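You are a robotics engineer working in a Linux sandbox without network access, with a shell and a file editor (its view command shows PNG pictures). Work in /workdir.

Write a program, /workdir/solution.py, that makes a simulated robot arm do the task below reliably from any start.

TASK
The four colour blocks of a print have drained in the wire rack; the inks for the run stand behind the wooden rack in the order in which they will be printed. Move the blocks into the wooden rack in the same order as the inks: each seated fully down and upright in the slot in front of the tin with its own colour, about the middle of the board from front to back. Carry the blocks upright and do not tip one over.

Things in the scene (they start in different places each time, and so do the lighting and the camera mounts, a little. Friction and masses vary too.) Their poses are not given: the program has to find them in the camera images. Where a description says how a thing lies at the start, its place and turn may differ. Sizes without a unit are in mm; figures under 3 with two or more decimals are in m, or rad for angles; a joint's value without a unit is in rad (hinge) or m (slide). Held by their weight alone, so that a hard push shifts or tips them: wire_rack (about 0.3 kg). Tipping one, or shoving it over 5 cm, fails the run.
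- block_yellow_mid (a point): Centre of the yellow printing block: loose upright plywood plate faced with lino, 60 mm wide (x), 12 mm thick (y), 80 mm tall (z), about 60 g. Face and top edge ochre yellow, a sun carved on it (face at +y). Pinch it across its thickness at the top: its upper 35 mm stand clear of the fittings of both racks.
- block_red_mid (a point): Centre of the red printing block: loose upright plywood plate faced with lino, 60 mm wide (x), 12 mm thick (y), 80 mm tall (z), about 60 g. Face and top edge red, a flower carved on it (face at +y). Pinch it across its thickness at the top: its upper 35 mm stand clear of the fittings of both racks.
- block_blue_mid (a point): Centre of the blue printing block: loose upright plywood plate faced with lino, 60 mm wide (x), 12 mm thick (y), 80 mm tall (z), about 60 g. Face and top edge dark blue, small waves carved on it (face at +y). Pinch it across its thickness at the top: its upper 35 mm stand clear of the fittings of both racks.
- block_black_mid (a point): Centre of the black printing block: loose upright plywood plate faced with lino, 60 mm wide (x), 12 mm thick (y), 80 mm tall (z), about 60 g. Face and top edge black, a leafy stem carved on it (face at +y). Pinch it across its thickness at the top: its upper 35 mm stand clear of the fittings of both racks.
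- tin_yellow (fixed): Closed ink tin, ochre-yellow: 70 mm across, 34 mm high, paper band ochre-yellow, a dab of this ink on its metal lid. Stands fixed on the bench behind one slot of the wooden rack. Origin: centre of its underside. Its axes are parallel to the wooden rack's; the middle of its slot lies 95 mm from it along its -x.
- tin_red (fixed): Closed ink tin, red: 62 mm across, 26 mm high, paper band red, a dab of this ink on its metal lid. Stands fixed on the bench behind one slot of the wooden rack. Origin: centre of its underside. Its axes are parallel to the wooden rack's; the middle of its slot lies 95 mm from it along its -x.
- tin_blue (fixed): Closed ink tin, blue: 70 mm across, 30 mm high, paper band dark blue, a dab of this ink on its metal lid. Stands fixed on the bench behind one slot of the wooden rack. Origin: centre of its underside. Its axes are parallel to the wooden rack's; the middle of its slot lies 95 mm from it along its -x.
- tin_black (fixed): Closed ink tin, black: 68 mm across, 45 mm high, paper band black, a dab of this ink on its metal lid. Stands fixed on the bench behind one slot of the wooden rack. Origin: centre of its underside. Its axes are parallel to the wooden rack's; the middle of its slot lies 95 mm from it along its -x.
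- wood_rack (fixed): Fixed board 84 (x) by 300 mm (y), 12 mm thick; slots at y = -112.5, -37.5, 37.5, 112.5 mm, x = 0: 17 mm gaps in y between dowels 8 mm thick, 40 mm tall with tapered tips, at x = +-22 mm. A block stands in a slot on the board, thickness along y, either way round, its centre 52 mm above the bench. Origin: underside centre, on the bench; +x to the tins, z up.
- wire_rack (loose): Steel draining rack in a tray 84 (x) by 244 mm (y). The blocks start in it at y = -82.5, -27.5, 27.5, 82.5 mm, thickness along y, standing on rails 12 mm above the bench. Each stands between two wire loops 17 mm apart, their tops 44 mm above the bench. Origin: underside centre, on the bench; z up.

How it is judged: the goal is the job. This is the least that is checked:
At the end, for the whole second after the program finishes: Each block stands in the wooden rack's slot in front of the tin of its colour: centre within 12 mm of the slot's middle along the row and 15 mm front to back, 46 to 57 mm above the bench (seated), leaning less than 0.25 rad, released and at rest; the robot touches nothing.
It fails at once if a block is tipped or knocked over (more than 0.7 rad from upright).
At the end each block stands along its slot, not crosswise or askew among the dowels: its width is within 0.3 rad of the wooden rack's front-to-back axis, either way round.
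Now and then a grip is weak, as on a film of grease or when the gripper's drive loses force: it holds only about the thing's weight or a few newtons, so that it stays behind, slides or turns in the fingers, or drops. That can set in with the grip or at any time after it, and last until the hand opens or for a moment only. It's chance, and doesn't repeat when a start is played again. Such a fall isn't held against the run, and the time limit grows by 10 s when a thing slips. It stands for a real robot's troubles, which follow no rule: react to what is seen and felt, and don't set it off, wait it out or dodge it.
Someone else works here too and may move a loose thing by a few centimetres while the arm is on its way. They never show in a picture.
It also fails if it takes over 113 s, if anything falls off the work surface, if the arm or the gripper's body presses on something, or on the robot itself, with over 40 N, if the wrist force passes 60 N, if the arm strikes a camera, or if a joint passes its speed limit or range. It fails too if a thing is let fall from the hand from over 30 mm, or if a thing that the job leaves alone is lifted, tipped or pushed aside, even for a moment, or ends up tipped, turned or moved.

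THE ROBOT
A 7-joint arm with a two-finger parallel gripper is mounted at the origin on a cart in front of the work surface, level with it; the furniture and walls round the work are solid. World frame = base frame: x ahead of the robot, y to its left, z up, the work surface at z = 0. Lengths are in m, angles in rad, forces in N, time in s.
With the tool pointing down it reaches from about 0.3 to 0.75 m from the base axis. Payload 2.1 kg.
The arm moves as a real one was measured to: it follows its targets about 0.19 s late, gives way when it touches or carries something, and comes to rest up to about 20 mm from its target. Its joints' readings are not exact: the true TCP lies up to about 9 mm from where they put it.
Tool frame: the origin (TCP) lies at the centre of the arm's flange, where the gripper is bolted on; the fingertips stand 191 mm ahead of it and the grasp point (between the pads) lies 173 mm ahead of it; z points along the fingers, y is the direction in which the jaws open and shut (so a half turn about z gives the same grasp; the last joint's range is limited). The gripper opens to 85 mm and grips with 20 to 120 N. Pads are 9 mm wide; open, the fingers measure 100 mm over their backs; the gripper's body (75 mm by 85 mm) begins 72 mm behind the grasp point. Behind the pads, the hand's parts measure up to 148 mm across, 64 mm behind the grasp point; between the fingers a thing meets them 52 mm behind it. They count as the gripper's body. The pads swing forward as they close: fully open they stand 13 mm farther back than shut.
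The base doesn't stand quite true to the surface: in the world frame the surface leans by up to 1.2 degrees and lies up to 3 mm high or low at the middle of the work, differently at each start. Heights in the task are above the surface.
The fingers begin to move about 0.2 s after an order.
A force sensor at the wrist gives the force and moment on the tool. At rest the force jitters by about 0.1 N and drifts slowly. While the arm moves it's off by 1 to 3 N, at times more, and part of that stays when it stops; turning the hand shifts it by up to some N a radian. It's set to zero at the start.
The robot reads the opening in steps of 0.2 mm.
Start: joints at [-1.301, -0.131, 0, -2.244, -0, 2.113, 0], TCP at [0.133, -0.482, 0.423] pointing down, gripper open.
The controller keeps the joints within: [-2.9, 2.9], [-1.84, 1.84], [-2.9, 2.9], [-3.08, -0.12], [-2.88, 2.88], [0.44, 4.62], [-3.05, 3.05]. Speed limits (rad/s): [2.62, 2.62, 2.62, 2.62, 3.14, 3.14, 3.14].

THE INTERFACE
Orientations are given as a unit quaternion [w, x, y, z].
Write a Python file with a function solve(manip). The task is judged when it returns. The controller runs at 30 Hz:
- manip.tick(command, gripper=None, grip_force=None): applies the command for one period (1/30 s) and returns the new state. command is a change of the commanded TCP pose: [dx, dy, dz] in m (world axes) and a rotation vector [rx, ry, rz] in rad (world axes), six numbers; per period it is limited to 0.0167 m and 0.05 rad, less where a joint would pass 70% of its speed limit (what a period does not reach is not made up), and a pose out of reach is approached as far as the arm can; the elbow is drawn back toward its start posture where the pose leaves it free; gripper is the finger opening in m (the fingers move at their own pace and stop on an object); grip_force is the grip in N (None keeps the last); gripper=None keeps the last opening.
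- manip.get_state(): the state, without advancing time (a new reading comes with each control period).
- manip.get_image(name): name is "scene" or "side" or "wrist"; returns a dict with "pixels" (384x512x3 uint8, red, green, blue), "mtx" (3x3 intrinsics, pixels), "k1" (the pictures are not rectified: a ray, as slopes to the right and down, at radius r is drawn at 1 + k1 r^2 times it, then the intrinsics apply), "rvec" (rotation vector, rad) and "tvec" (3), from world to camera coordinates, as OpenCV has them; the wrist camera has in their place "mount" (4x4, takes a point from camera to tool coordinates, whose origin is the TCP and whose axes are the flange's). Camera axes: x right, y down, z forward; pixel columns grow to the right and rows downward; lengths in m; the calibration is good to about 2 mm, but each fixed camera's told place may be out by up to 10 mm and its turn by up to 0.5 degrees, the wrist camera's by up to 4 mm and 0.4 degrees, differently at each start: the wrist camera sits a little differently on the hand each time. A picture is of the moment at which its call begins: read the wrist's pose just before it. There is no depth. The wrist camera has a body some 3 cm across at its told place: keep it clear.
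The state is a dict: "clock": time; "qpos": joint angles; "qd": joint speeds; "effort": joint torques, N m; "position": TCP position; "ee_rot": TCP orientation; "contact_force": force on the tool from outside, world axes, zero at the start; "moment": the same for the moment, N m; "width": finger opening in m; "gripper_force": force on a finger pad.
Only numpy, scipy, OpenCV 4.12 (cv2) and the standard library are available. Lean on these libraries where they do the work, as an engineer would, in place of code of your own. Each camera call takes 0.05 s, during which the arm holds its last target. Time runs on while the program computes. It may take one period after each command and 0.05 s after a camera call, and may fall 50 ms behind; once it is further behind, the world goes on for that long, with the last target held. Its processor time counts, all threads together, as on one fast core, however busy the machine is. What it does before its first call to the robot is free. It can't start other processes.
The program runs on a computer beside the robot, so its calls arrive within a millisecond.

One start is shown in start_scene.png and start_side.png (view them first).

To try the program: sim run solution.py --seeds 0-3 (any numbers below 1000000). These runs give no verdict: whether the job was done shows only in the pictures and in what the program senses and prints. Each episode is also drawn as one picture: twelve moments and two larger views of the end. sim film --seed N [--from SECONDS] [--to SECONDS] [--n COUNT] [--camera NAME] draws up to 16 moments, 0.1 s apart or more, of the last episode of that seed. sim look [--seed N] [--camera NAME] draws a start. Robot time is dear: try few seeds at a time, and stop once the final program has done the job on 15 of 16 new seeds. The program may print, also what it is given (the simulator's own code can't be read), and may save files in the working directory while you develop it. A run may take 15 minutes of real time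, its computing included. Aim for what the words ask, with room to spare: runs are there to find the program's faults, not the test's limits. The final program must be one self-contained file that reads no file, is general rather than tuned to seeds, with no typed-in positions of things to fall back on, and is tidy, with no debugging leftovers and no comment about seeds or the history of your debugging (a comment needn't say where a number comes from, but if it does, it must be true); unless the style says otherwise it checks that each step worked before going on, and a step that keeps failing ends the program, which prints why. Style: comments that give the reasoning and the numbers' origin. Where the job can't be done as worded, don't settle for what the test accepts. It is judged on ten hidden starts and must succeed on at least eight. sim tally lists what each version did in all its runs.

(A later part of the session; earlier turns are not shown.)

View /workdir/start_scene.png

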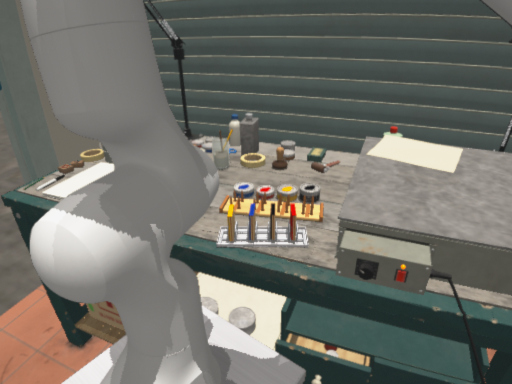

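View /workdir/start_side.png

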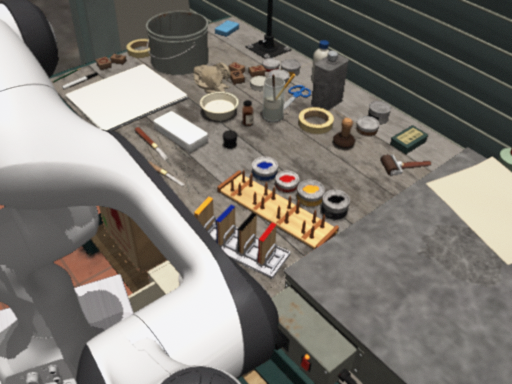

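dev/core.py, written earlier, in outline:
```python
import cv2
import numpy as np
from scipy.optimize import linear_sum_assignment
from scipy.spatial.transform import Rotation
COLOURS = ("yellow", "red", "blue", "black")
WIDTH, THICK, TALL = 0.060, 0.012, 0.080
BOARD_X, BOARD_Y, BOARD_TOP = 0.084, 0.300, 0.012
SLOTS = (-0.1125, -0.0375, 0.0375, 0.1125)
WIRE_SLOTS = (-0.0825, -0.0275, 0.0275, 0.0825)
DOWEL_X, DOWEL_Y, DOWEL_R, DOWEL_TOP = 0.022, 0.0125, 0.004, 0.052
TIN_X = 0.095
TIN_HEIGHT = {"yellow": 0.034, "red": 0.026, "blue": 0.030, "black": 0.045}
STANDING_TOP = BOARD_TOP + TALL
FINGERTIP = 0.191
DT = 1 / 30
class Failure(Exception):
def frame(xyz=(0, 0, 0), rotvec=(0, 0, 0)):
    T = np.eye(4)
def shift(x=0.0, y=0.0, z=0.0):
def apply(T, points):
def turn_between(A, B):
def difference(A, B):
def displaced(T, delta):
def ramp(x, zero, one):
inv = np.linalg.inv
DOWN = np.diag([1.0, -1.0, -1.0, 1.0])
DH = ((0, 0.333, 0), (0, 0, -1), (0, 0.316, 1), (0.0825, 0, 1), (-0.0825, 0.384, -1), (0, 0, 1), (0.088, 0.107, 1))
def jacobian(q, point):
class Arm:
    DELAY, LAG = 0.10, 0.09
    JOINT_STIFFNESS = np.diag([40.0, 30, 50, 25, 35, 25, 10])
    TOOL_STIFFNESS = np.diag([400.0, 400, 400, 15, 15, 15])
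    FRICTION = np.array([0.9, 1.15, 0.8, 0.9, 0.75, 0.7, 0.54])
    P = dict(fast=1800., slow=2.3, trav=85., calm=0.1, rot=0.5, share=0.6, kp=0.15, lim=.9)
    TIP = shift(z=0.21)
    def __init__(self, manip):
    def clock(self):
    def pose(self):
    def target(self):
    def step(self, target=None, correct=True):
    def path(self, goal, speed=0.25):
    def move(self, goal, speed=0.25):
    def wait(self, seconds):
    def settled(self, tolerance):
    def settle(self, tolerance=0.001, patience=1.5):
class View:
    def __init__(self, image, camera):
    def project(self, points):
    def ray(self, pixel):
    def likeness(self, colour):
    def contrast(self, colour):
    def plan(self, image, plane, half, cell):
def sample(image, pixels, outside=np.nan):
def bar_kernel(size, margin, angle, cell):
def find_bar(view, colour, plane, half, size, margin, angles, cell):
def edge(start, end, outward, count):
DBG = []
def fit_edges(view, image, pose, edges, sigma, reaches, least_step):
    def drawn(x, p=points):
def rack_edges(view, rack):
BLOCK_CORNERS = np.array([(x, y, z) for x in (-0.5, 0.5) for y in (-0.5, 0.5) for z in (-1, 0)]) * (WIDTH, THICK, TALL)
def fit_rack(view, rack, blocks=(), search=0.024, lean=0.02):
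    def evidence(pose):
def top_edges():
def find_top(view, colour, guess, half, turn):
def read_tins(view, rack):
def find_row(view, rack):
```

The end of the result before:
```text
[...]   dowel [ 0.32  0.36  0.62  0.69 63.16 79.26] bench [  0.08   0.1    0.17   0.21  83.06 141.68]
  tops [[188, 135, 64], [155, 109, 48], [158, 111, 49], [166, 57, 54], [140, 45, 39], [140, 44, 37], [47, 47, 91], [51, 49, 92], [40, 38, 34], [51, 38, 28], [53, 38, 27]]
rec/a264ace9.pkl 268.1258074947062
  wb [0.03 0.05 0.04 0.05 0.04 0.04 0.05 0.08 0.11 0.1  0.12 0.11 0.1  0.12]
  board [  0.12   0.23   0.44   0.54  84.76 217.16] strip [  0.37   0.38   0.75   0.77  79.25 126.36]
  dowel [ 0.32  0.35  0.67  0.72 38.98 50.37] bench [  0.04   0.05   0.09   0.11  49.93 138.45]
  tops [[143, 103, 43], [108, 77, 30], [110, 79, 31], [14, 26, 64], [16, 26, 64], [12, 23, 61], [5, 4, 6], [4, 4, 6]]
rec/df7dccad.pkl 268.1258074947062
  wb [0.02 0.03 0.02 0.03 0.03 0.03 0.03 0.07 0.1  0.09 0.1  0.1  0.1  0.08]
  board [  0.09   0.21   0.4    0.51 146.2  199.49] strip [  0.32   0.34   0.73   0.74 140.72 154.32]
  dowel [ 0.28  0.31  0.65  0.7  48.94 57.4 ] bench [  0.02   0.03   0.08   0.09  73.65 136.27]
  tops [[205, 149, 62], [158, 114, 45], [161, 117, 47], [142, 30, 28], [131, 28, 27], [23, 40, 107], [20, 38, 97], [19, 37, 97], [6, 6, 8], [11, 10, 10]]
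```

```bash
cd /workdir; cat > dev/t2.py <<'E'
import sys,pickle,glob;sys.path.insert(0,"dev")
from core import *
np.set_printoptions(precision=1,suppress=True,linewidth=220)
def pose(s):
    T=np.eye(4);T[:3,:3]=Rotation.from_quat(s["ee_rot"],scalar_first=True).as_matrix();T[:3,3]=s["position"];return T
def show(T): return np.r_[T[:3,3]*1e3,Rotation.from_matrix(T[:3,:3]).as_euler("xyz")*1e3]
log,ims=pickle.load(open("rec/53560522.pkl","rb"));V=[View(im,pose(s)@shift(y=.00164)@im["mount"]) for n,s,im in ims]
b,sc=find_bar(V[0],"wood",shift(.55,0,BOARD_TOP),(.25,.45),(BOARD_X,BOARD_Y),.015,np.arange(-1.2,1.21,.05),.005)
r,_=fit_rack(V[0],b@shift(z=-BOARD_TOP));r,_=fit_rack(V[1],r);print(show(r));o=[]
for t,se in((15.2,[]),(28.39,[3]),(53.73,[0,1,3])):
    k=np.argmin([abs(i[1]["clock"]-t) for i in ims]);v=V[k]
    for lean in (.02,.002):
        T,g=fit_rack(v,r,[r@shift(0,SLOTS[j],.092) for j in se]+[pose(ims[k][1])@shift(z=.164)@DOWN],.01,lean);print(t,lean,show(T),g.mean())
    for src in (v.rgb[...,::-1],cv2.cvtColor(np.clip(v.contrast("wood")*280,0,255).astype(np.uint8),8)):
        im=cv2.resize(src,None,fx=3,fy=3,interpolation=cv2.INTER_CUBIC)
        for a,b in zip(*DBG[-1][1:]): cv2.circle(im,tuple(np.round((a*3+1)*16).astype(int)),20,(0,255,0) if b else (255,0,255),-1,cv2.LINE_AA,4)
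        x0=600 if t==28.39 else 0 if t<20 else 200
        o.append(im[400:760,x0:x0+936])
cv2.imwrite("dev/m.png",np.vstack([np.hstack(o[k:k+2]) for k in(0,2,4)]))
E
python3 dev/t2.py
```

View /workdir/dev/m.png

```text
[596.6 179.1  -0.2  13.1  -2.2 359.4]
15.2 0.02 [596.6 183.8   1.    2.4  -8.  355.7] 0.5410447761194029
15.2 0.002 [596.1 184.    2.3  12.7  -2.3 356.3] 0.5261194029850746
28.39 0.02 [592.3 182.2  -3.5  14.7   3.  365.2] 0.48880597014925375
28.39 0.002 [592.3 182.3  -3.6  13.2  -2.1 364.6] 0.48134328358208955
53.73 0.02 [596.7 182.5  -2.    7.3  -2.2 364.3] 0.29850746268656714
53.73 0.002 [595.9 183.3   0.8  13.   -2.3 365.7] 0.29850746268656714
```

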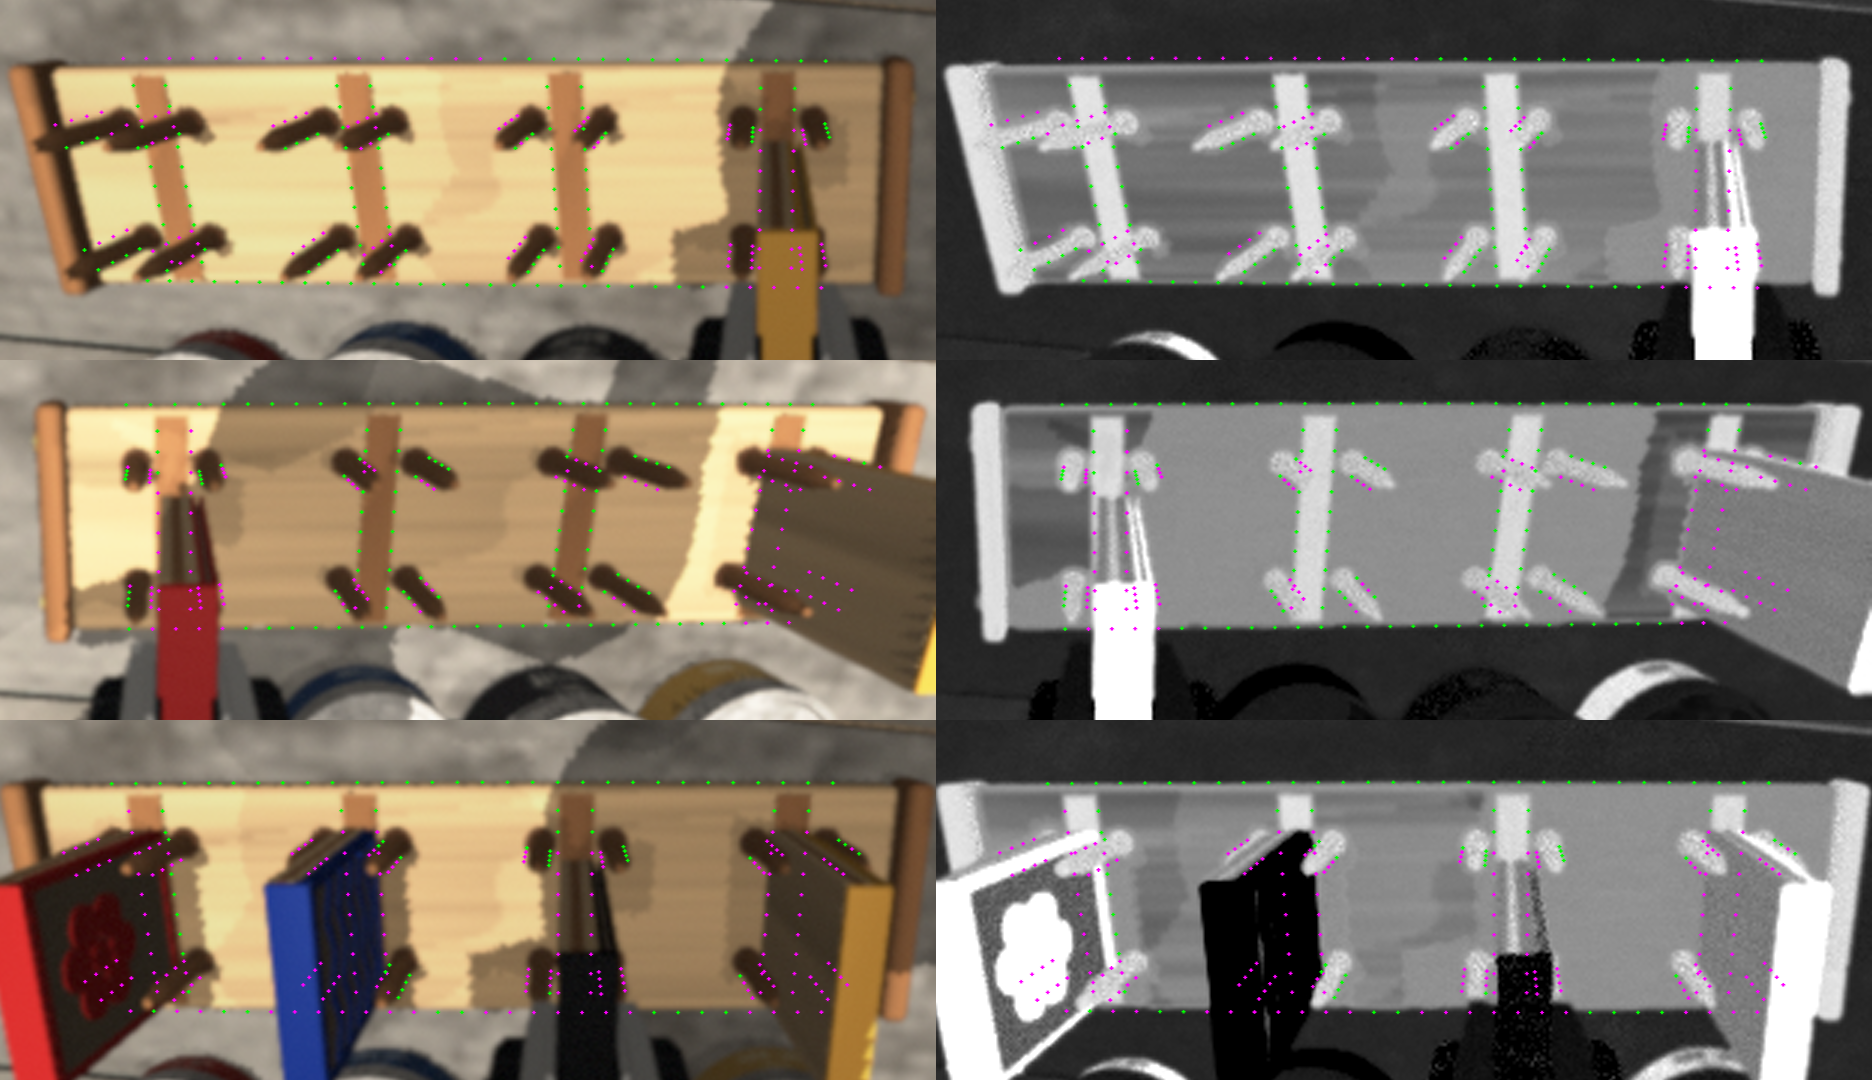

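```bash
cd /workdir; cat > solution.py <<'E'
"""Move four printing blocks from the wire rack to the wooden rack, in the order of the inks.

The joint readings misplace the hand by up to 9 mm and a slot leaves 2.5 mm on each side of a
block, so every grasp and every insertion is steered from wrist pictures taken right there: the
arm's error is then the same for the fingers and for what they see, and drops out.

Poses are 4x4 matrices; lengths are in m. A block's pose ("top") is the centre of its top edge,
with x along its width, y across its thickness and z up.
"""
import cv2
import numpy as np
from scipy.optimize import linear_sum_assignment
from scipy.spatial.transform import Rotation

cv2.setNumThreads(1)  # All threads' processor time counts, so more of them gain nothing.

# Sizes from the task description.
COLOURS = ("yellow", "red", "blue", "black")
WIDTH, THICK, TALL = 0.060, 0.012, 0.080
BOARD_X, BOARD_Y, BOARD_TOP = 0.084, 0.300, 0.012
SLOTS = (-0.1125, -0.0375, 0.0375, 0.1125)
WIRE_SLOTS = (-0.0825, -0.0275, 0.0275, 0.0825)
DOWEL_X, DOWEL_R, DOWEL_TALL = 0.022, 0.004, 0.040
DOWEL_Y = 0.017 / 2 + DOWEL_R
TIN_X = 0.095
TIN_TALL = {"yellow": 0.034, "red": 0.026, "blue": 0.030, "black": 0.045}
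STANDING_TOP = BOARD_TOP + TALL  # The wire rack's rails are as high as the board.
FINGERTIP, PAD_WIDTH, FULL_OPENING = 0.191, 0.009, 0.085
DT = 1 / 30

# Choices.
OPENING = 0.040  # 14 mm beside the block; the fingers' backs stay 21 mm from its neighbours.
BITE = 0.027  # Of the 35 mm that stand clear; the rest allows for the camera mount's 4 mm.
GRIP = 60.0  # N; mid-range, and ample to keep 60 g from turning between 9 mm pads.
HOVER = 0.022  # Fingertips above the blocks' tops when the empty hand looks or travels.
CARRY_RISE = TALL + 0.015  # A carried block passes 15 mm above the standing ones.
ENTRY_RISE = DOWEL_TALL + 0.012  # It is lined up with its slot 12 mm above the dowels.
SEATED_RISE = 0.012  # Stopped higher than this, it is on a dowel (40 mm) or a loop (32 mm).
TOUCH = 3.5  # N; above the 1 to 3 N by which the force reading is off in motion.
BUMP = 12.0  # N; for fast or turning moves, which shift the reading more. Far below the 40 N limit.
TRIES = 5


class Failure(Exception):
    """The job cannot go on."""


class Setback(Exception):
    """This try at a block went wrong; let go, look again and start it over."""


# ---------------------------------------------------------------------------------- geometry

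inv = np.linalg.inv
DOWN = np.diag([1.0, -1.0, -1.0, 1.0])  # Tool pointing down, its camera on the -x side.


def frame(xyz=(0, 0, 0), rotvec=(0, 0, 0)):
    T = np.eye(4)
    T[:3, :3] = cv2.Rodrigues(np.array(rotvec, float))[0]
    T[:3, 3] = xyz
    return T


def shift(x=0.0, y=0.0, z=0.0):
    return frame((x, y, z))


def apply(T, points):
    return np.asarray(points) @ T[:3, :3].T + T[:3, 3]


def difference(A, B):
    """Translation and rotation vector, in world axes, that lead from pose A to pose B."""
    return np.r_[B[:3, 3] - A[:3, 3], Rotation.from_matrix(B[:3, :3] @ A[:3, :3].T).as_rotvec()]


def displaced(T, delta):
    """The inverse of difference(): T moved by delta."""
    out = frame(rotvec=delta[3:]) @ T
    out[:3, 3] = T[:3, 3] + delta[:3]
    return out


def offset(A, B):
    """Where B's origin lies in A's axes."""
    return (inv(A) @ B)[:3, 3]


def ease(seconds):
    """One value per period, going from 0 to 1 with a soft start and stop."""
    steps = round(seconds / DT)
    u = np.arange(1, steps + 1) / steps
    return u * u * (3 - 2 * u)


def path(start, goal, speed):
    """A straight line of poses. A radian counts as 0.25 m; 0.25 s more keeps short moves gentle."""
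    delta = difference(start, goal)
    length = max(np.linalg.norm(delta[:3]), 0.25 * np.linalg.norm(delta[3:]))
    return [displaced(start, delta * u) for u in ease(0.25 + length / speed)]


def ramp(x, zero, one):
    return np.clip((x - zero) / (one - zero), 0, 1)


# --------------------------------------------------------------------------------------- arm

# The Franka arm's modified Denavit-Hartenberg rows (a, d, sin alpha); they reproduce the
# reported TCP position from the reported joint angles.
LINKS = ((0, 0.333, 0), (0, 0, -1), (0, 0.316, 1), (0.0825, 0, 1),
         (-0.0825, 0.384, -1), (0, 0, 1), (0.088, 0.107, 1))


def jacobian(angles, point):
    """Motion (6) of the hand at a world point, per unit of each joint's motion (7)."""
    T, columns = np.eye(4), []
    for (a, d, sa), angle in zip(LINKS, angles):
        ca, c, s = 1 - abs(sa), np.cos(angle), np.sin(angle)
        T = T @ [[c, -s, 0, a], [s * ca, c * ca, -sa, -d * sa], [s * sa, c * sa, ca, d * ca], [0, 0, 0, 1]]
        columns.append((T[:3, 2], point - T[:3, 3]))
    axes, levers = np.array(columns).transpose(1, 0, 2)
    return np.hstack([np.cross(axes, levers), axes]).T


class Arm:
    """Makes the soft, sticky arm follow TCP poses to about a millimetre.

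    Left alone the arm stops 5 to 10 mm short, where its spring no longer beats the joints'
    friction. So the command leads the wanted pose by the stretch that cancels part of the
    friction, plus an integral of the error that remains.
    """

    DELAY, LAG = 0.10, 0.09  # s; together the 0.19 s by which the arm is late.
    # Springs (N m/rad, N/m) and friction (N m) that agree with the arm's logged joint torques.
    JOINT_SPRING = np.diag([40.0, 30, 50, 25, 35, 25, 10])
    TOOL_SPRING = np.diag([400.0, 400, 400, 15, 15, 15])
    FRICTION = np.array([0.9, 1.15, 0.8, 0.9, 0.75, 0.7, 0.54])
    # Gains tuned on a model with those figures, its friction varied by 25 %.
    FRICTION_SHARE, PROPORTIONAL, INTEGRAL = 0.6, 0.15, 2.3
    PUSH_PER_TRAVEL, PUSH_PER_ERROR = 85.0, 1800.0
    WEIGHT = np.array([1, 1, 1, 0.5, 0.5, 0.5])  # Place matters more than turn.
    TIP = shift(z=0.21)  # Errors are measured mid-way down a held block, not at the flange.

    def __init__(self, manip):
        self.manip = manip
        self.state = manip.get_state()
        self.command = self.target = self.pose
        self.expected = self.pose @ self.TIP  # Where a late but exact arm would be by now.
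        self.history = [(self.state["clock"], self.expected)]
        self.push = np.zeros(7)  # Which way each joint is helped over its friction, -1 to 1.
        self.bias = np.zeros(7)
        self.opening = FULL_OPENING

    @property
    def pose(self):
        turn = Rotation.from_quat(self.state["ee_rot"], scalar_first=True)
        return frame(self.state["position"], turn.as_rotvec())

    @property
    def force(self):
        return np.array(self.state["contact_force"])

    def step(self, target, correct=True):
        """One period toward a TCP pose. correct=False lets the arm give way to what it touches."""
        self.state = self.manip.get_state()
        now, wanted, tip = self.state["clock"], target @ self.TIP, self.pose @ self.TIP
        elapsed = max(now - self.history[-1][0], DT)
        self.history.append((now, wanted))
        while self.history[1][0] <= now - self.DELAY - DT / 2:
            self.history.pop(0)
        gap = difference(self.expected, self.history[0][1])
        self.expected = displaced(self.expected, gap * (1 - np.exp(-elapsed / self.LAG)))

        J = jacobian(self.state["qpos"], tip[:3, 3])
        to_joints = np.linalg.pinv(J)
        error = to_joints @ (self.WEIGHT * difference(tip, self.expected)) * correct
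        travel = to_joints @ difference(self.target @ self.TIP, wanted)
        speed = np.abs(self.state["qd"])
        calm = 1 / (1 + (speed.max() / 0.1) ** 2)  # At speed the error is mostly timing.
        stuck = 1 / (1 + (speed / 0.009) ** 2)
        self.bias = np.clip(self.bias + self.INTEGRAL * DT * error * calm, -0.03, 0.03)
        self.push = np.clip(self.push + self.PUSH_PER_TRAVEL * travel
                            + self.PUSH_PER_ERROR * DT * error * stuck, -1, 1)
        J_flange = jacobian(self.state["qpos"], self.state["position"])
        spring = self.JOINT_SPRING + J_flange.T @ self.TOOL_SPRING @ J_flange
        stretch = np.linalg.solve(spring, self.FRICTION_SHARE * self.FRICTION * self.push)
        lead = J @ (stretch + self.bias + self.PROPORTIONAL * error)

        delta = difference(self.command, displaced(wanted, lead) @ inv(self.TIP))
        # Stay inside the controller's limits per period, so self.command remains what it holds.
        delta /= max(1, np.linalg.norm(delta[:3]) / 0.016, np.linalg.norm(delta[3:]) / 0.048)
        self.command, self.target = displaced(self.command, delta), target
        self.state = self.manip.tick(delta, gripper=self.opening, grip_force=GRIP)

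    def move(self, goal, speed=0.25, limit=BUMP):
        """Move the empty hand; stop if it meets something."""
        unloaded = self.force
        for target in path(self.target, goal, speed):
            self.step(target)
            if np.linalg.norm(self.force - unloaded) > limit:
                self.step(self.pose, correct=False)
                raise Setback("the hand met something on its way")

    def settle(self, tolerance, patience=1.0):
        """Wait until the hand is at its target; across the jaws (y) counts double."""
        for _ in range(round(patience / DT)):
            error = offset(self.target @ self.TIP, self.pose @ self.TIP) * (0.5, 1, 0.5)
            if np.linalg.norm(error) < tolerance and np.abs(self.state["qd"]).max() < 0.05:
                return
            self.step(self.target)


# ------------------------------------------------------------------------------------ vision

def sample(image, pixels, outside=np.nan):
    return cv2.remap(image, pixels.astype(np.float32), None, cv2.INTER_LINEAR, borderValue=outside)


class View:
    """A wrist picture and the camera's pose when it was taken.

    Colours are told by ratios of channels (differences of logs), which the arm's hard shadow
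    hardly changes. The thresholds lie between values measured in wrist pictures.
    """

    def __init__(self, image, camera):
        self.rgb = np.asarray(image["pixels"])
        self.mtx, self.k1 = np.asarray(image["mtx"]), image["k1"]
        self.camera, self.from_world = camera, inv(camera)
        log = np.log(self.rgb.astype(np.float32) + 6)  # The 6 quiets the noise in dark pixels.
        # Most of the picture is grey bench: take the light's tint from it.
        some = log[::8, ::8].reshape(-1, 3)
        grey = some[(some.min(1) > np.log(50)) & (some.max(1) < np.log(240)) & (np.ptp(some, axis=1) < 0.35)]
        if len(grey):
            log -= np.median(grey - grey[:, 1:2], axis=0)
        self.r, self.g, self.b = cv2.split(log)

    def project(self, points):
        p = apply(self.from_world, points)
        slope = p[..., :2] / np.maximum(p[..., 2:], 1e-3)
        # Capped just outside the picture, so that far-off points don't fold back into it.
        r2 = np.minimum((slope ** 2).sum(-1, keepdims=True), 2.0)
        return slope * (1 + self.k1 * r2) * self.mtx.diagonal()[:2] + self.mtx[:2, 2]

    def likeness(self, colour):
        """0 to 1 per pixel, for finding things."""
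        r, g, b = self.r, self.g, self.b
        if colour == "wood":
            return ramp(r - b, 0.1, 0.22) * ramp(r - g, 0.8, 0.65)
        if colour == "red":
            return ramp(r - g, 0.5, 0.85)
        if colour == "yellow":
            return ramp(g - b, 0.36, 0.58) * ramp(r - g, 0.55, 0.4)
        if colour == "blue":
            return ramp(b - r, 0.25, 0.6) * ramp(b - g, 0.15, 0.4)
        tint = np.abs(cv2.blur(r - g, (3, 3)))  # Rules out the green bench edge and red in shade.
        return ramp(cv2.max(cv2.max(r, g), b), np.log(100), np.log(35)) * ramp(tint, 0.4, 0.2)

    def contrast(self, colour):
        """Unclipped and higher inside the thing than outside, for measuring its edges."""
        if colour == "black":
            return -self.g
        more, less = {"wood": (self.r, self.b), "red": (self.r, self.g),
                      "yellow": (self.g, self.b), "blue": (self.b, self.r)}[colour]
        return more - less

    def plan(self, image, plane, half, cell):
        """The image as seen straight from above on a plane, and each cell's place in the plane."""
        nx, ny = (round(h / cell) for h in half)
        grid = np.mgrid[-nx:nx + 1, -ny:ny + 1, 0:1][..., 0].transpose(1, 2, 0) * cell
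        return sample(image, self.project(apply(plane, grid)), 0), grid


def bar_kernel(size, margin, angle, cell):
    """Filter giving the mean inside a rectangle less the mean in a rim round it."""
    n = int((np.hypot(*size) / 2 + margin) / cell) + 1
    x, y = np.mgrid[-n:n + 1, -n:n + 1] * cell
    c, s = np.cos(angle), np.sin(angle)
    beyond = np.maximum(np.abs(c * x + s * y) - size[0] / 2, np.abs(c * y - s * x) - size[1] / 2)
    inside = ramp(beyond, cell / 2, -cell / 2)
    rim = ramp(beyond - margin, cell / 2, -cell / 2) - inside
    return (inside / inside.sum() - rim / rim.sum()).astype(np.float32)


def find_bar(view, colour, plane, half, size, margin, angles, cell):
    """The best rectangle of a colour within +-half of a plane's origin, and its score (at most 1)."""
    padded = np.add(half, np.hypot(*size) / 2 + margin)
    plan, grid = view.plan(view.likeness(colour), plane, padded, cell)
    scores = np.array([cv2.filter2D(plan, -1, bar_kernel(size, margin, a, cell)) for a in angles])
    scores[:, (np.abs(grid[..., :2]) > half).any(-1)] = -1
    k, i, j = np.unravel_index(scores.argmax(), scores.shape)
    return plane @ frame(grid[i, j], (0, 0, angles[k])), scores[k, i, j]


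def edge(start, end, outward, count):
    """Samples of a model's edge; each row holds a point, the edge's direction and the way out."""
    along = np.subtract(end, start) / np.linalg.norm(np.subtract(end, start))
    return np.hstack([np.linspace(start, end, count), np.tile(np.r_[along, outward], (count, 1))])


def edge_strength(view, image, pose, edges, depth):
    """How far the image falls from just inside the edges to just outside them, on average."""
    points, _, outward = np.hsplit(edges, 3)
    inside, outside = sample(image, view.project(apply(pose, [points - depth * outward, points + depth * outward])))
    return np.nan_to_num(np.clip(inside - outside, -0.4, 0.4)).mean()  # No single edge may dominate.


def fit_edges(view, image, pose, edges, sigma, reaches):
    """Refine a pose until the model's edges lie on the image's; also say which ones were found.

    sigma is the doubt in the given pose (x, y, z and turns, in its own axes), and reaches the
    search distance in pixels for each round. Blur makes things look fatter in colour ratios than
    they are, so a common outward spread of all edges is fitted as a seventh unknown.
    """
    points, along, outward = np.hsplit(edges, 3)
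    prior = np.diag(1 / np.square(np.r_[sigma, 0.5]))
    x = np.zeros(7)

    def drawn(x, p=points):
        return view.project(apply(pose @ frame(x[:3], x[3:6]), p))

    for reach in reaches:
        pixels = drawn(x)
        tangent = drawn(x, points + 1e-3 * along) - pixels
        normal = tangent[:, ::-1] * (1, -1) / (np.linalg.norm(tangent, axis=1, keepdims=True) + 1e-9)
        normal *= np.sign(((drawn(x, points + 1e-3 * outward) - pixels) * normal).sum(1, keepdims=True))
        # Along each normal, find the steepest fall over 2 pixels, to a fraction of a pixel.
        steps = np.arange(-reach - 1, reach + 1.01, 0.25)
        profile = sample(image, pixels[:, None] + steps[:, None] * normal[:, None])
        fall, steps = np.nan_to_num(profile[:, :-8] - profile[:, 8:]), steps[4:-4]
        best = (fall * np.exp(-0.5 * (steps / reach) ** 2)).argmax(1)
        peak = fall[np.arange(len(best)), best]
        weight = np.maximum(fall - peak[:, None] / 2, 0) * (np.abs(steps - steps[best, None]) <= 1) + 1e-9
        found = (weight * steps).sum(1) / weight.sum(1) - x[6]
        seen = peak > 0.07  # Above the wood's grain and the pixel noise.
        # Reweighted least squares, so that edges of other things lose their say.
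        J = np.column_stack([((drawn(x + 1e-4 * e) - pixels) * normal).sum(1) / 1e-4 for e in np.eye(7)[:6]]
                            + [np.ones(len(points))])
        dx = np.zeros(7)
        for _ in range(6):
            w = seen / (1 + ((found - J @ dx) / (0.5 * reach)) ** 2) ** 2
            dx = np.linalg.solve(J.T @ (w[:, None] * J) + prior, J.T @ (w * found) - prior @ x)
        x = x + dx
    return pose @ frame(x[:3], x[3:6]), seen & (np.abs(found - J @ dx) < 1)


def slot_edges(eye, slot):
    """A slot's four dowels as seen from eye, and the dark strip, a block wide, on its floor."""
    edges = []
    for side in (-1, 1):
        y = slot + side * THICK / 2
        # The strip's near end shows even beside a block, so it is sampled more closely.
        edges.append(edge((-0.036, y, BOARD_TOP), (-0.028, y, BOARD_TOP), (0, side, 0), 5))
        edges.append(edge((-0.022, y, BOARD_TOP), (0.034, y, BOARD_TOP), (0, side, 0), 8))
        for x in (-DOWEL_X, DOWEL_X):
            foot = np.array([x, slot + side * DOWEL_Y, BOARD_TOP])
            across = np.cross(eye - foot, (0, 0, 1))
            for out in np.outer((-1, 1), across / np.linalg.norm(across)):
                line = foot + DOWEL_R * out
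                edges.append(edge(line + (0, 0, 0.008), line + (0, 0, 0.028), out, 4))  # Below the taper.
    return np.vstack(edges)


BLOCK_CORNERS = np.array([(x * WIDTH, y * THICK, z * TALL)
                          for x in (-0.5, 0.5) for y in (-0.5, 0.5) for z in (-1, 0)])


def fit_rack(view, guess, search, lean, blocks=(), focus=None):
    """The wooden rack's pose and the number of edge samples that bear it out.

    search is the doubt along the row and lean the doubt in its tilt; blocks hide part of it.
    The slot at y = focus counts threefold, so that lens errors elsewhere don't pull it aside.
    """
    eye = offset(guess, view.camera)
    edges = [slot_edges(eye, slot) for slot in SLOTS for _ in range(3 if slot == focus else 1)]
    for side in (-1, 1):
        x = side * BOARD_X / 2
        z = 0 if side * eye[0] > BOARD_X / 2 else BOARD_TOP  # A side that faces the camera shows.
        edges.append(edge((x, -0.13, z), (x, 0.13, z), (side, 0, 0), 30))
    edges = np.vstack(edges)

    hidden = (view.rgb.max(2) < 30).astype(np.uint8)  # The black gripper.
    for top in blocks:
        corners = view.project(apply(top, BLOCK_CORNERS)).round().astype(np.int32)
        cv2.fillConvexPoly(hidden, cv2.convexHull(corners), 1)
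    image = view.contrast("wood")
    image[cv2.dilate(hidden, np.ones((3, 3))) > 0] = np.nan

    guesses = [guess @ shift(y=y) for y in np.arange(-search, search + 0.001, 0.002)]
    guess = max(guesses, key=lambda pose: edge_strength(view, image, pose, edges, 0.003))
    rack, found = fit_edges(view, image, guess, edges, (0.01, 0.01, 0.005, lean, lean, 0.02), (6, 3, 2, 2))
    return rack, found.sum()


TOP_SIDES = [edge((-0.027, s * THICK / 2, 0), (0.027, s * THICK / 2, 0), (0, s, 0), 14) for s in (-1, 1)]
TOP_ENDS = [edge((s * WIDTH / 2, -0.003, 0), (s * WIDTH / 2, 0.003, 0), (s, 0, 0), 6) for s in (-1, 1)]


def find_top(view, colour, guess, half, turn):
    """The coloured top edge of a standing block near a guess, or None if there is none."""
    angles = np.arange(-turn, turn + 0.01, 0.1)
    top, score = find_bar(view, colour, guess, half, (WIDTH, THICK), 0.005, angles, 0.0015)
    top, found = fit_edges(view, view.contrast(colour), top, np.vstack(TOP_SIDES + TOP_ENDS),
                           (0.005, 0.005, 0.003, 1e-4, 1e-4, 0.1), (4, 2, 2))
    # A top in plain view scores 0.5 to 0.8; its far side's edge may merge with the coloured face.
    return top if score > 0.3 and found.mean() > 0.35 else None


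def find_slide(view, colour, top):
    """How far a held block has slid out of the fingers from pose top (negative: pushed in).

    The near end of its top is always seen against its own plywood side, whatever lies behind.
    The far end may be lost against a tin of the same colour, so it only helps.
    """
    image, slides = view.contrast(colour), np.arange(-0.015, 0.0251, 0.0005)
    near, far = (np.array([edge_strength(view, image, top @ shift(z=-s), end, 0.001) for s in slides])
                 for end in TOP_ENDS)
    strength = near + 0.5 * far
    return np.median(slides[strength > 0.9 * strength.max()]) if near.max() > 0.1 else 0.0


def read_tins(view, rack):
    """Each colour's slot (its y), from the dabs of ink in the middle of the lids."""
    scores = np.zeros((4, 4))
    for i, colour in enumerate(COLOURS):
        likeness = view.likeness(colour)
        for j, slot in enumerate(SLOTS):
            lid = rack @ shift(TIN_X, slot, TIN_TALL[colour])
            scores[i, j] = view.plan(likeness, lid, (0.008, 0.008), 0.002)[0].mean()
    rows, slots = linear_sum_assignment(scores, maximize=True)
    if np.sort(scores[rows, slots])[1] < 0.4:  # Three clear dabs settle the fourth.
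        raise Failure("the colours of the tins can't be read")
    return {colour: SLOTS[j] for colour, j in zip(COLOURS, slots)}


def find_row(view, area, half):
    """The four blocks' tops, sought as one row so that a stray patch of colour can't mislead."""
    cell = 0.0025
    plans, grids = zip(*(view.plan(view.likeness(colour), area, half, cell) for colour in COLOURS))
    candidates = []
    for angle in np.arange(-0.96, 0.97, 0.08):
        kernel = bar_kernel((WIDTH, THICK), 0.005, angle, cell)
        # Dilating by a cell allows for the blocks' play in their loops.
        bars = [cv2.dilate(cv2.filter2D(plan, -1, kernel), np.ones((3, 3))) for plan in plans]
        steps = np.round(np.outer(WIRE_SLOTS, (np.sin(angle), -np.cos(angle))) / cell).astype(int)
        scores = np.array([[np.roll(bar, step, (0, 1)) for step in steps] for bar in bars])
        total = scores.max(1).sum(0)
        i, j = np.unravel_index(total.argmax(), total.shape)
        candidates.append((total[i, j], area @ frame(grids[0][i, j], (0, 0, angle)), scores[:, :, i, j].copy()))
    _, row, scores = max(candidates, key=lambda candidate: candidate[0])
    rows, places = linear_sum_assignment(scores, maximize=True)
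    if np.sort(scores[rows, places])[1] < 0.25:
        raise Failure("the row of blocks can't be found")
    return {COLOURS[i]: row @ shift(y=WIRE_SLOTS[j]) for i, j in sorted(zip(rows, places), key=lambda p: p[1])}


def find_seam(view, tool):
    """Tool y at which the shut fingers' dark seam appears: the camera mount's sideways error."""
    ys = np.arange(-0.009, 0.009, 0.0001)
    points = [[(-PAD_WIDTH / 2, y, z) for y in ys] for z in np.linspace(0.165, 0.180, 8)]
    profile = sample(view.rgb[..., 1].astype(np.float32), view.project(apply(tool, points))).mean(0)
    dip = np.minimum(profile[:-60], profile[60:]) - profile[30:-30]  # Grey finger 3 mm to each side.
    if dip.max() < 10:
        raise Failure("the fingers can't be seen in the wrist picture")
    return np.average(ys[30:-30], weights=np.maximum(dip - dip.max() / 2, 0))


# --------------------------------------------------------------------------------------- job

def hand_over(top, gap):
    """The TCP pose that puts the fingertips a gap above a block's top, jaws across it."""
    return top @ shift(z=FINGERTIP + gap) @ DOWN


class Job:
    def __init__(self, manip):
        self.manip = manip
        self.arm = Arm(manip)
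        self.mount_fix = np.eye(4)
        self.surveyed = None  # The wooden rack as seen whole, from above.
        self.rack = None  # The same, as last seen from close by.
        self.slots = {}  # Colour: y of its slot.
        self.tops = {}  # Colour: where its block last stood, or None if that isn't known.
        self.colour = None  # The block in the hand,
        self.grasped = None  # its pose in the tool frame when it was grasped,
        self.slide = 0.0  # and how far it has slid out since.
        self.periods_unseen = 0

    def say(self, text):
        print(f"{self.arm.state['clock']:6.1f} s  {text}")

    def look(self):
        self.arm.state = self.manip.get_state()
        image = self.manip.get_image("wrist")
        return View(image, self.arm.pose @ self.mount_fix @ image["mount"])

    def seat(self, colour):
        """The pose of a block that stands in its slot."""
        return self.rack @ shift(0, self.slots[colour], STANDING_TOP)

    # Finding things

    def survey(self):
        """Find the rack, the inks' order and the blocks, and correct the camera's mount."""
        arm, start = self.arm, self.arm.pose
        # Swing round the base to straight ahead. From 0.5 m up the camera takes in the whole
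        # of the bench that is in reach, and the fingers stay 0.3 m above it.
        arm.opening = 0.0
        bearing = np.arctan2(start[1, 3], start[0, 3])
        for u in ease(2.8):
            arm.step(frame((0, 0, (0.5 - start[2, 3]) * u), (0, 0, -bearing * u)) @ start)
        arm.settle(0.005)
        view = self.look()
        self.mount_fix = shift(y=-find_seam(view, arm.pose))
        # The arm reaches 0.3 to 0.75 m; the tins stand behind the rack, so its +x points away.
        board, score = find_bar(view, "wood", shift(0.55, 0, BOARD_TOP), (0.25, 0.45), (BOARD_X, BOARD_Y),
                                0.015, np.arange(-1.2, 1.21, 0.05), 0.005)
        if score < 0.3:
            raise Failure("the wooden rack can't be found")
        self.rack, _ = fit_rack(view, board @ shift(z=-BOARD_TOP), search=0.024, lean=0.01)

        view = self.overview()
        self.rack, found = fit_rack(view, self.rack, search=0.024, lean=0.02)
        if found < 120:  # Of 292; about 250 are found as a rule.
            raise Failure("the wooden rack's dowels can't be made out")
        self.surveyed = self.rack
        self.slots = read_tins(view, self.rack)
        self.tops = find_row(view, self.rack @ shift(-0.17, 0, STANDING_TOP), (0.17, 0.32))
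        self.say("inks from right to left: " + ", ".join(sorted(COLOURS, key=self.slots.get)))

    def overview(self):
        """A picture from where the tins show between the open fingers and both racks are in view."""
        self.arm.opening = FULL_OPENING
        self.arm.move(self.rack @ shift(-0.02, 0, 0.47) @ DOWN)
        self.arm.settle(0.005)
        return self.look()

    def search(self, colour):
        """Look from above for a block that isn't where it was expected."""
        area = self.rack @ shift(-0.13, 0, STANDING_TOP)
        top, score = find_bar(self.overview(), colour, area, (0.18, 0.30), (WIDTH, THICK), 0.005,
                              np.arange(-1.5, 1.51, 0.1), 0.002)
        if score < 0.3:
            raise Failure(f"the {colour} block stands nowhere in view; it may have fallen over")
        return top

    def approach(self, colour):
        """Hover right over a block. It may be moved meanwhile, so go on until it is seen there."""
        top = self.tops[colour]
        for _ in range(TRIES):
            if top is None:
                top = self.search(colour)
            self.arm.opening = OPENING
            self.arm.move(hand_over(top, HOVER))
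            self.arm.settle(0.003)
            view = self.look()
            expected, top = top, find_top(view, colour, top, (0.06, 0.07), 0.4)
            self.tops[colour] = top
            if top is not None and np.linalg.norm(offset(expected, top)[:2]) < 0.004:
                return view
        raise Failure(f"the {colour} block can't be pinned down from close by")

    def refit_rack(self, view, colour):
        """Measure a colour's slot anew from where the hand is; False if too little of it shows."""
        guess = self.surveyed.copy()  # Its tilt is best known from the view of the whole.
        guess[:3, 3] = self.rack[:3, 3]
        blocks = [top for other, top in self.tops.items() if top is not None and other != self.colour]
        if self.colour:
            blocks.append(self.arm.pose @ self.held)
        rack, found = fit_rack(view, guess, search=0.01, lean=0.003, blocks=blocks, focus=self.slots[colour])
        if found >= 60:  # The board's long edges alone give at most 60, and don't fix the slot.
            self.rack = rack
        return found >= 60

    def in_place(self, colour, view):
        """Whether the block under the hand stands well in its slot (half of what the task allows)."""
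        top = self.tops[colour]
        if np.linalg.norm(offset(self.seat(colour), top)) > 0.04:
            return False
        self.refit_rack(view, colour)
        seat = self.seat(colour)
        x, y, z = offset(seat, top)
        askew = difference(seat, top)[5]
        self.say(f"{colour} stands {x * 1e3:+.1f} mm along its slot, {y * 1e3:+.1f} mm across, "
                 f"{z * 1e3:+.1f} mm high, turned {askew:+.2f} rad")
        return abs(x) < 0.0075 and abs(y) < 0.006 and abs(z) < 0.008 and abs(askew) < 0.15

    # Holding a block

    @property
    def held(self):
        """The held block's pose in the tool frame."""
        return self.grasped @ shift(z=-self.slide)

    @property
    def weak(self):
        return self.arm.state["gripper_force"] < GRIP / 2 or self.slide > 0.003

    def grasp(self, colour):
        arm, top = self.arm, self.tops[colour]
        arm.move(hand_over(top, -BITE), speed=0.08, limit=2 * TOUCH)
        arm.settle(0.001)
        seen = find_top(self.look(), colour, top, (0.015, 0.012), 0.1)
        if seen is None or np.linalg.norm(offset(top, seen)[:2]) > 0.006:
            raise Setback("the block is no longer between the fingers")
        if abs(offset(arm.pose, seen)[1]) > 0.0015:  # Shutting off centre would shove the wire rack.
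            arm.move(hand_over(top @ shift(y=offset(top, seen)[1]), -BITE), limit=2 * TOUCH)
            arm.settle(0.001)
        self.tops[colour] = seen

        arm.opening = 0.0
        for _ in range(round(1.0 / DT)):  # The fingers need about 0.45 s.
            arm.step(arm.target, correct=False)
            if arm.state["gripper_force"] > GRIP / 2:
                break
        if abs(arm.state["width"] - THICK) > 0.005:  # The pads give by about 2.5 mm.
            raise Setback(f"the fingers shut to {arm.state['width'] * 1e3:.0f} mm, not on the block")
        # The pads centre and square the block; its depth and its place along them stay as seen.
        x, _, z = offset(arm.pose, seen)
        self.colour, self.grasped, self.slide = colour, shift(x, 0, z) @ DOWN, 0.0
        self.periods_unseen = 0

    def watch(self):
        """Take a picture and note whether the block has slid (by more than the 2.5 mm of noise)."""
        view = self.look()
        change = find_slide(view, self.colour, self.arm.pose @ self.held)
        if abs(change) > 0.0025:
            self.slide += change
            self.say(f"{self.colour} has slid {self.slide * 1e3:+.0f} mm in the fingers")
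        self.periods_unseen = 0
        return view

    def guide(self, top):
        """One period of steering the held block to a pose, with an eye on it every 0.3 s."""
        self.arm.step(top @ inv(self.held))
        if self.arm.state["width"] < THICK / 2:
            self.tops[self.colour] = None
            raise Setback("the block slipped out of the fingers")
        self.periods_unseen += 1
        if self.periods_unseen >= 8:
            self.watch()

    def carry(self, goal, speed, heed_grip=False):
        """Take the held block to a pose. With heed_grip, return False as soon as the grip fails."""
        unloaded = self.arm.force
        for top in path(self.arm.target @ self.held, goal, speed):
            self.guide(top)
            if heed_grip and self.weak:
                return False
            if np.linalg.norm(self.arm.force - unloaded) > BUMP:
                self.arm.step(self.arm.pose, correct=False)
                raise Failure(f"the {self.colour} block caught on something; it is still in the hand")
        return True

    def lower(self, seat):
        """Lower the block straight onto a seat until it meets something; True if that is the seat."""
        unloaded, slide = self.arm.force[2], self.slide
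        rise = offset(seat, self.arm.pose @ self.held)[2]
        while rise > -0.012:  # Far enough for the arm's lag and a few mm of error in the height.
            rise -= np.interp(rise, (0.008, 0.02, 0.06), (0.02, 0.05, 0.08)) * DT
            self.guide(seat @ shift(z=rise))
            # A weak grip can't pass on TOUCH newtons; the block is pushed into it instead.
            if self.arm.force[2] - unloaded > TOUCH or self.slide < slide - 0.0025:
                break
            slide = max(slide, self.slide)
        self.arm.step(self.arm.pose, correct=False)
        return offset(seat, self.arm.pose @ self.held)[2] < SEATED_RISE

    def lift(self):
        """Draw the block out. If the grip fails here, the nearest safe place is where it stood."""
        origin = self.arm.target @ self.held
        clear = origin @ shift(z=CARRY_RISE + STANDING_TOP - offset(self.rack, origin)[2])
        if self.carry(clear, 0.18, heed_grip=True):
            return
        if self.lower(origin):
            raise Setback("the grip went weak, so the block was set back")
        self.carry(clear, 0.1)

    def line_up(self):
        """Bring the block to rest just above its slot, within 1 mm across and 3 mm along it."""
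        for _ in range(2 * TRIES):
            seen = self.refit_rack(self.watch(), self.colour)
            entry = self.seat(self.colour) @ shift(z=ENTRY_RISE)
            x, y, z = offset(entry, self.arm.pose @ self.held @ shift(z=-TALL)) + (0, 0, TALL)
            if seen and abs(x) < 0.003 and abs(y) < 0.001 and abs(z) < 0.01:
                return
            self.carry(entry, 0.15)
            for _ in range(3):  # With the soft stop, this lets the arm catch up.
                self.guide(entry)
        if not seen or abs(y) > 0.0025:  # Within the slot's own play it may still go ahead.
            raise Failure(f"the {self.colour} block can't be lined up with its slot; it is still in the hand")

    def insert(self):
        self.carry(self.seat(self.colour) @ shift(z=CARRY_RISE), 0.28)
        for _ in range(3):
            self.line_up()
            seat = self.seat(self.colour)
            if self.lower(seat):
                self.tops[self.colour] = seat
                return
            self.say(f"{self.colour} stopped short of the board; lifting it to try again")
            self.carry(seat @ shift(z=ENTRY_RISE + 0.01), 0.1)
        raise Failure(f"the {self.colour} block won't go down into its slot; it is still in the hand")

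    def let_go(self):
        """Open where the hand is, then rise straight up until the fingers clear the blocks."""
        arm, self.colour = self.arm, None
        here = arm.pose
        arm.opening = OPENING
        for _ in range(round(1.5 / DT)):
            arm.step(here, correct=False)
            if arm.state["width"] > OPENING - 0.005:
                break
        else:
            raise Failure("the gripper won't open")
        short = STANDING_TOP + HOVER + FINGERTIP - offset(self.rack, here)[2]
        arm.move(here @ shift(z=-max(short, 0.01)), speed=0.12, limit=2 * BUMP)
        arm.settle(0.004)

    # The whole

    def transfer(self, colour):
        """Work on one block until it is seen standing in its slot."""
        for tries in range(TRIES + 1):
            try:
                if self.in_place(colour, self.approach(colour)):
                    return
                if tries == TRIES:
                    break
                self.grasp(colour)
                self.lift()
                self.insert()
            except Setback as why:
                self.say(f"{colour}: {why}")
            self.let_go()
        raise Failure(f"the {colour} block is not in its slot after {TRIES} tries")

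    def disturbed(self):
        """The blocks that a last look from above does not show in their slots."""
        view = self.overview()
        rack, _ = fit_rack(view, self.surveyed, search=0.01, lean=0.003, blocks=self.tops.values())
        seats = {colour: rack @ shift(0, y, STANDING_TOP) for colour, y in self.slots.items()}
        return [colour for colour, seat in seats.items() if find_top(view, colour, seat, (0.01, 0.008), 0.1) is None]

    def run(self):
        self.survey()
        for colour in list(self.tops):
            self.transfer(colour)
        for colour in self.disturbed():
            self.transfer(colour)
        self.say("all four blocks stand in front of their inks")


def solve(manip):
    job = Job(manip)
    try:
        job.run()
    except (Failure, Setback) as why:
        job.say(f"stopped: {why}")
E
cat > dev/t3.py <<'E'
import sys,pickle,glob,time;sys.path.insert(0,".")
from solution import *
import solution as S
np.set_printoptions(precision=2,suppress=True,linewidth=220)
def pose(s): return frame(s["position"],Rotation.from_quat(s["ee_rot"],scalar_first=True).as_rotvec())
def show(T): return np.r_[T[:3,3]*1e3,Rotation.from_matrix(T[:3,:3]).as_euler("xyz")*1e3]
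for f in sorted(glob.glob("rec/*.pkl")):
    log,ims=pickle.load(open(f,"rb"));s,im=ims[0][1:];v=View(im,pose(s)@im["mount"]);fix=shift(y=-find_seam(v,pose(s)))
    V=[View(im,pose(s)@fix@im["mount"]) for n,s,im in ims]
    b,sc=find_bar(V[0],"wood",shift(.55,0,BOARD_TOP),(.25,.45),(BOARD_X,BOARD_Y),.015,np.arange(-1.2,1.21,.05),.005)
    r,n0=fit_rack(V[0],b@shift(z=-BOARD_TOP),.024,.01);r,n=fit_rack(V[1],r,.024,.02);sl=read_tins(V[1],r);tops=find_row(V[1],r@shift(-.17,0,.092),(.17,.32))
    print(f,"%.2f"%sc,n0,n,show(r));seated=[];groups=[];prev=False
    for v,(nm,s,im) in zip(V,ims):
        h=.008<s["width"]<.013
        if h and not prev: groups.append([])
        if h or (prev and groups): groups[-1].append((v,s,h))
        prev=h
    for c,G in zip(COLOURS,groups):
        v,s,_=G[0];top=find_top(v,c,pose(s)@shift(z=.164)@DOWN,(.01,.004),0)
        x,_,z=offset(pose(s),top) if top is not None else (0,0,.164);held=shift(x,0,z)@DOWN
        sli=np.array([find_slide(v,c,pose(s)@held) for v,s,h in G if h])*1e3;o=[]
        for v,s,h in G:
            d=offset(r@shift(y=sl[c]),pose(s))
            if h and np.linalg.norm(d[:2])<.02:
                T,n=fit_rack(v,r,.01,.003,seated+[pose(s)@held],sl[c]);o.append(np.r_[offset(r@shift(y=sl[c]),T@shift(y=sl[c]))*1e3,n])
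        v,s,h=G[-1];seat=r@shift(0,sl[c],.092)
        T,sc=find_bar(v,c,seat,(.06,.07),(WIDTH,THICK),.005,np.arange(-.4,.41,.1),.0015);T2=find_top(v,c,seat,(.06,.07),.4)
        R,n=fit_rack(v,r,.01,.003,seated+[seat],sl[c])
        if o:
            o=np.array(o);print("  ",c,"slide",sli.min().round(1),sli.max().round(1),"fit",o.mean(0),"sd",o.std(0)[:3],"nmin",o[:,3].min(),"| placed %.2f"%sc,None if T2 is None else offset(R@shift(0,sl[c],.092),T2)*1e3,n)
        seated.append(seat)
    print("   final",[round(float(find_bar(V[-1],c,r@shift(0,sl[c],.092),(.01,.008),(WIDTH,THICK),.005,[0],.0015)[1]),2) for c in COLOURS])
E
python3 dev/t3.py
```

```text
rec/321585c3.pkl 0.65 240 232 [594.69 190.87   4.08  -3.96   1.98 319.3 ]
   yellow slide -0.5 0.3 fit [ -2.27   3.92  -0.96 253.86] sd [0.1  0.64 0.16] nmin 220.0 | placed 0.82 [0.92 0.02 1.  ] 261
   red slide -0.7 0.5 fit [ -4.     3.66  -2.56 214.5 ] sd [0.03 0.75 0.09] nmin 167.0 | placed 0.84 [ 1.11 -0.75  2.89] 229
   blue slide -3.2 0.8 fit [  1.71   5.27   0.76 182.43] sd [0.27 0.45 0.19] nmin 165.0 | placed 0.80 [ 2.61 -0.95 -1.25] 165
   black slide -0.7 0.3 fit [ -0.26   4.69   0.09 172.83] sd [0.45 0.69 0.72] nmin 148.0 | placed 0.55 [ 1.42 -0.34  3.2 ] 178
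   final [0.66, 0.74, 0.85, 0.32]
rec/53560522.pkl 0.44 254 273 [595.79 179.34   2.05   1.25 -20.18 358.14]
   yellow slide 0.0 0.5 fit [  1.89   4.83   0.07 268.14] sd [0.11 0.53 0.24] nmin 235.0 | placed 0.83 [ 2.47 -1.66  0.37] 272
   red slide -2.5 0.5 fit [ -2.52   2.92  -2.11 238.8 ] sd [0.22 0.6  0.09] nmin 207.0 | placed 0.83 [ 2.55 -0.95  0.85] 232
   blue slide -3.2 1.3 fit [ -0.99   3.57  -1.13 209.2 ] sd [0.1  0.53 0.25] nmin 194.0 | placed 0.82 [ 1.95 -0.2   0.66] 223
   black slide -0.2 1.5 fit [  0.69   4.11  -0.98 176.43] sd [0.16 0.46 0.35] nmin 150.0 | placed 0.61 [ 2.12 -0.32  1.96] 169
   final [0.8, 0.71, 0.72, 0.56]
rec/555d2091.pkl 0.79 241 263 [599.18 160.15   3.06  -5.72 -10.03 311.61]
   yellow slide -0.2 0.5 fit [  0.14   4.09  -0.03 265.86] sd [0.12 0.52 0.14] nmin 236.0 | placed 0.83 [ 1.99 -1.25  0.64] 273
   red slide -0.7 0.8 fit [ -2.96   2.63  -1.2  215.29] sd [0.21 0.57 0.28] nmin 156.0 | placed 0.84 [ 0.78 -1.02  0.68] 212
   blue slide -2.5 0.8 fit [ -1.45   3.54  -0.34 200.5 ] sd [0.07 0.49 0.12] nmin 163.0 | placed 0.80 [-0.03 -0.74 -0.36] 214
   black slide -3.5 1.5 fit [  1.6    4.73   0.12 155.67] sd [0.36 0.57 0.46] nmin 126.0 | placed 0.70 [ 2.19 -1.75  1.71] 165
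   final [0.82, 0.72, 0.66, 0.1]
rec/8c3d0670.pkl 0.71 244 259 [567.13 240.99   4.96 -16.26 -22.06 435.51]
   yellow slide -0.7 0.3 fit [ -3.83   3.66  -2.31 259.29] sd [0.12 0.77 0.08] nmin 207.0 | placed 0.81 [ 1.47 -1.08  0.42] 270
   red slide -2.0 1.0 fit [ -0.17   4.91   0.22 239.86] sd [0.2  0.62 0.11] nmin 214.0 | placed 0.83 [ 1.11 -1.14 -0.57] 244
   blue slide -3.2 1.0 fit [  1.28   5.65   1.26 203.83] sd [0.24 0.67 0.16] nmin 161.0 | placed 0.82 [ 1.6  -1.39 -0.57] 196
   black slide -0.2 0.8 fit [ -1.98   4.26  -0.68 169.5 ] sd [0.15 0.73 0.31] nmin 139.0 | placed 0.71 [-0.45 -1.49  1.31] 186
   final [0.68, 0.82, 0.83, 0.46]
rec/93838152.pkl 0.68 245 212 [614.37 181.14   3.61  -7.71   9.77 523.12]
   yellow slide -0.5 1.3 fit [  2.95   4.95   1.54 249.  ] sd [0.15 0.54 0.2 ] nmin 212.0 | placed 0.83 [7.94 3.35 0.22] 251
   red slide -1.2 0.5 fit [ -1.08   3.96  -0.06 223.17] sd [0.07 0.63 0.12] nmin 196.0 | placed 0.78 [ 7.18 -2.19 -0.4 ] 235
   blue slide -3.7 1.0 fit [  1.03   4.41   0.79 183.  ] sd [0.11 0.64 0.14] nmin 132.0 | placed 0.74 [ 6.5  -2.41 -1.31] 194
   black slide -1.0 0.8 fit [ -3.02   1.04  -1.56 132.88] sd [0.54 3.64 1.21] nmin 57.0 | placed 0.39 [ 60.08 -49.38   1.99] 169
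   final [0.77, 0.79, 0.56, 0.57]
rec/a264ace9.pkl 0.72 244 260 [593.69 206.73   8.38  -3.66 -24.8  351.63]
   yellow slide -1.0 0.5 fit [ -2.24   3.25  -1.4  271.86] sd [0.13 0.65 0.17] nmin 237.0 | placed 0.82 [ 3.44 -1.35  0.21] 281
   blue slide -3.5 1.0 fit [ -4.05   3.65  -3.14 193.44] sd [0.53 3.09 2.46] nmin 77.0 | placed 0.80 [ 4.62 -0.83  0.18] 223
   black slide -1.0 0.8 fit [  0.11   3.93  -1.41 164.14] sd [0.36 0.51 0.38] nmin 138.0 | placed 0.64 [ 3.42 -1.44  1.23] 170
   final [0.61, 0.0, 0.71, 0.6]
rec/df7dccad.pkl 0.72 250 262 [588.99 219.47  10.21 -10.22 -15.71 384.6 ]
   yellow slide -0.5 0.5 fit [  0.04   4.32  -0.18 273.62] sd [0.1  0.72 0.27] nmin 241.0 | placed 0.81 [ 5.54 -2.12 -0.27] 279
   red slide -2.0 0.8 fit [ -1.79   3.94  -1.02 227.  ] sd [0.08 0.74 0.13] nmin 195.0 | placed 0.83 [ 5.5  -2.29 -0.46] 234
   blue slide -3.2 1.5 fit [  1.95   4.96   0.47 188.14] sd [0.35 0.64 0.21] nmin 133.0 | placed 0.81 [ 5.66 -2.58 -1.01] 190
   black slide -1.0 0.8 fit [ -3.63   3.14  -1.84 172.83] sd [0.09 0.63 0.17] nmin 160.0 | placed 0.70 [ 3.65 -0.87  2.91] 169
   final [0.82, 0.72, 0.85, 0.37]
```

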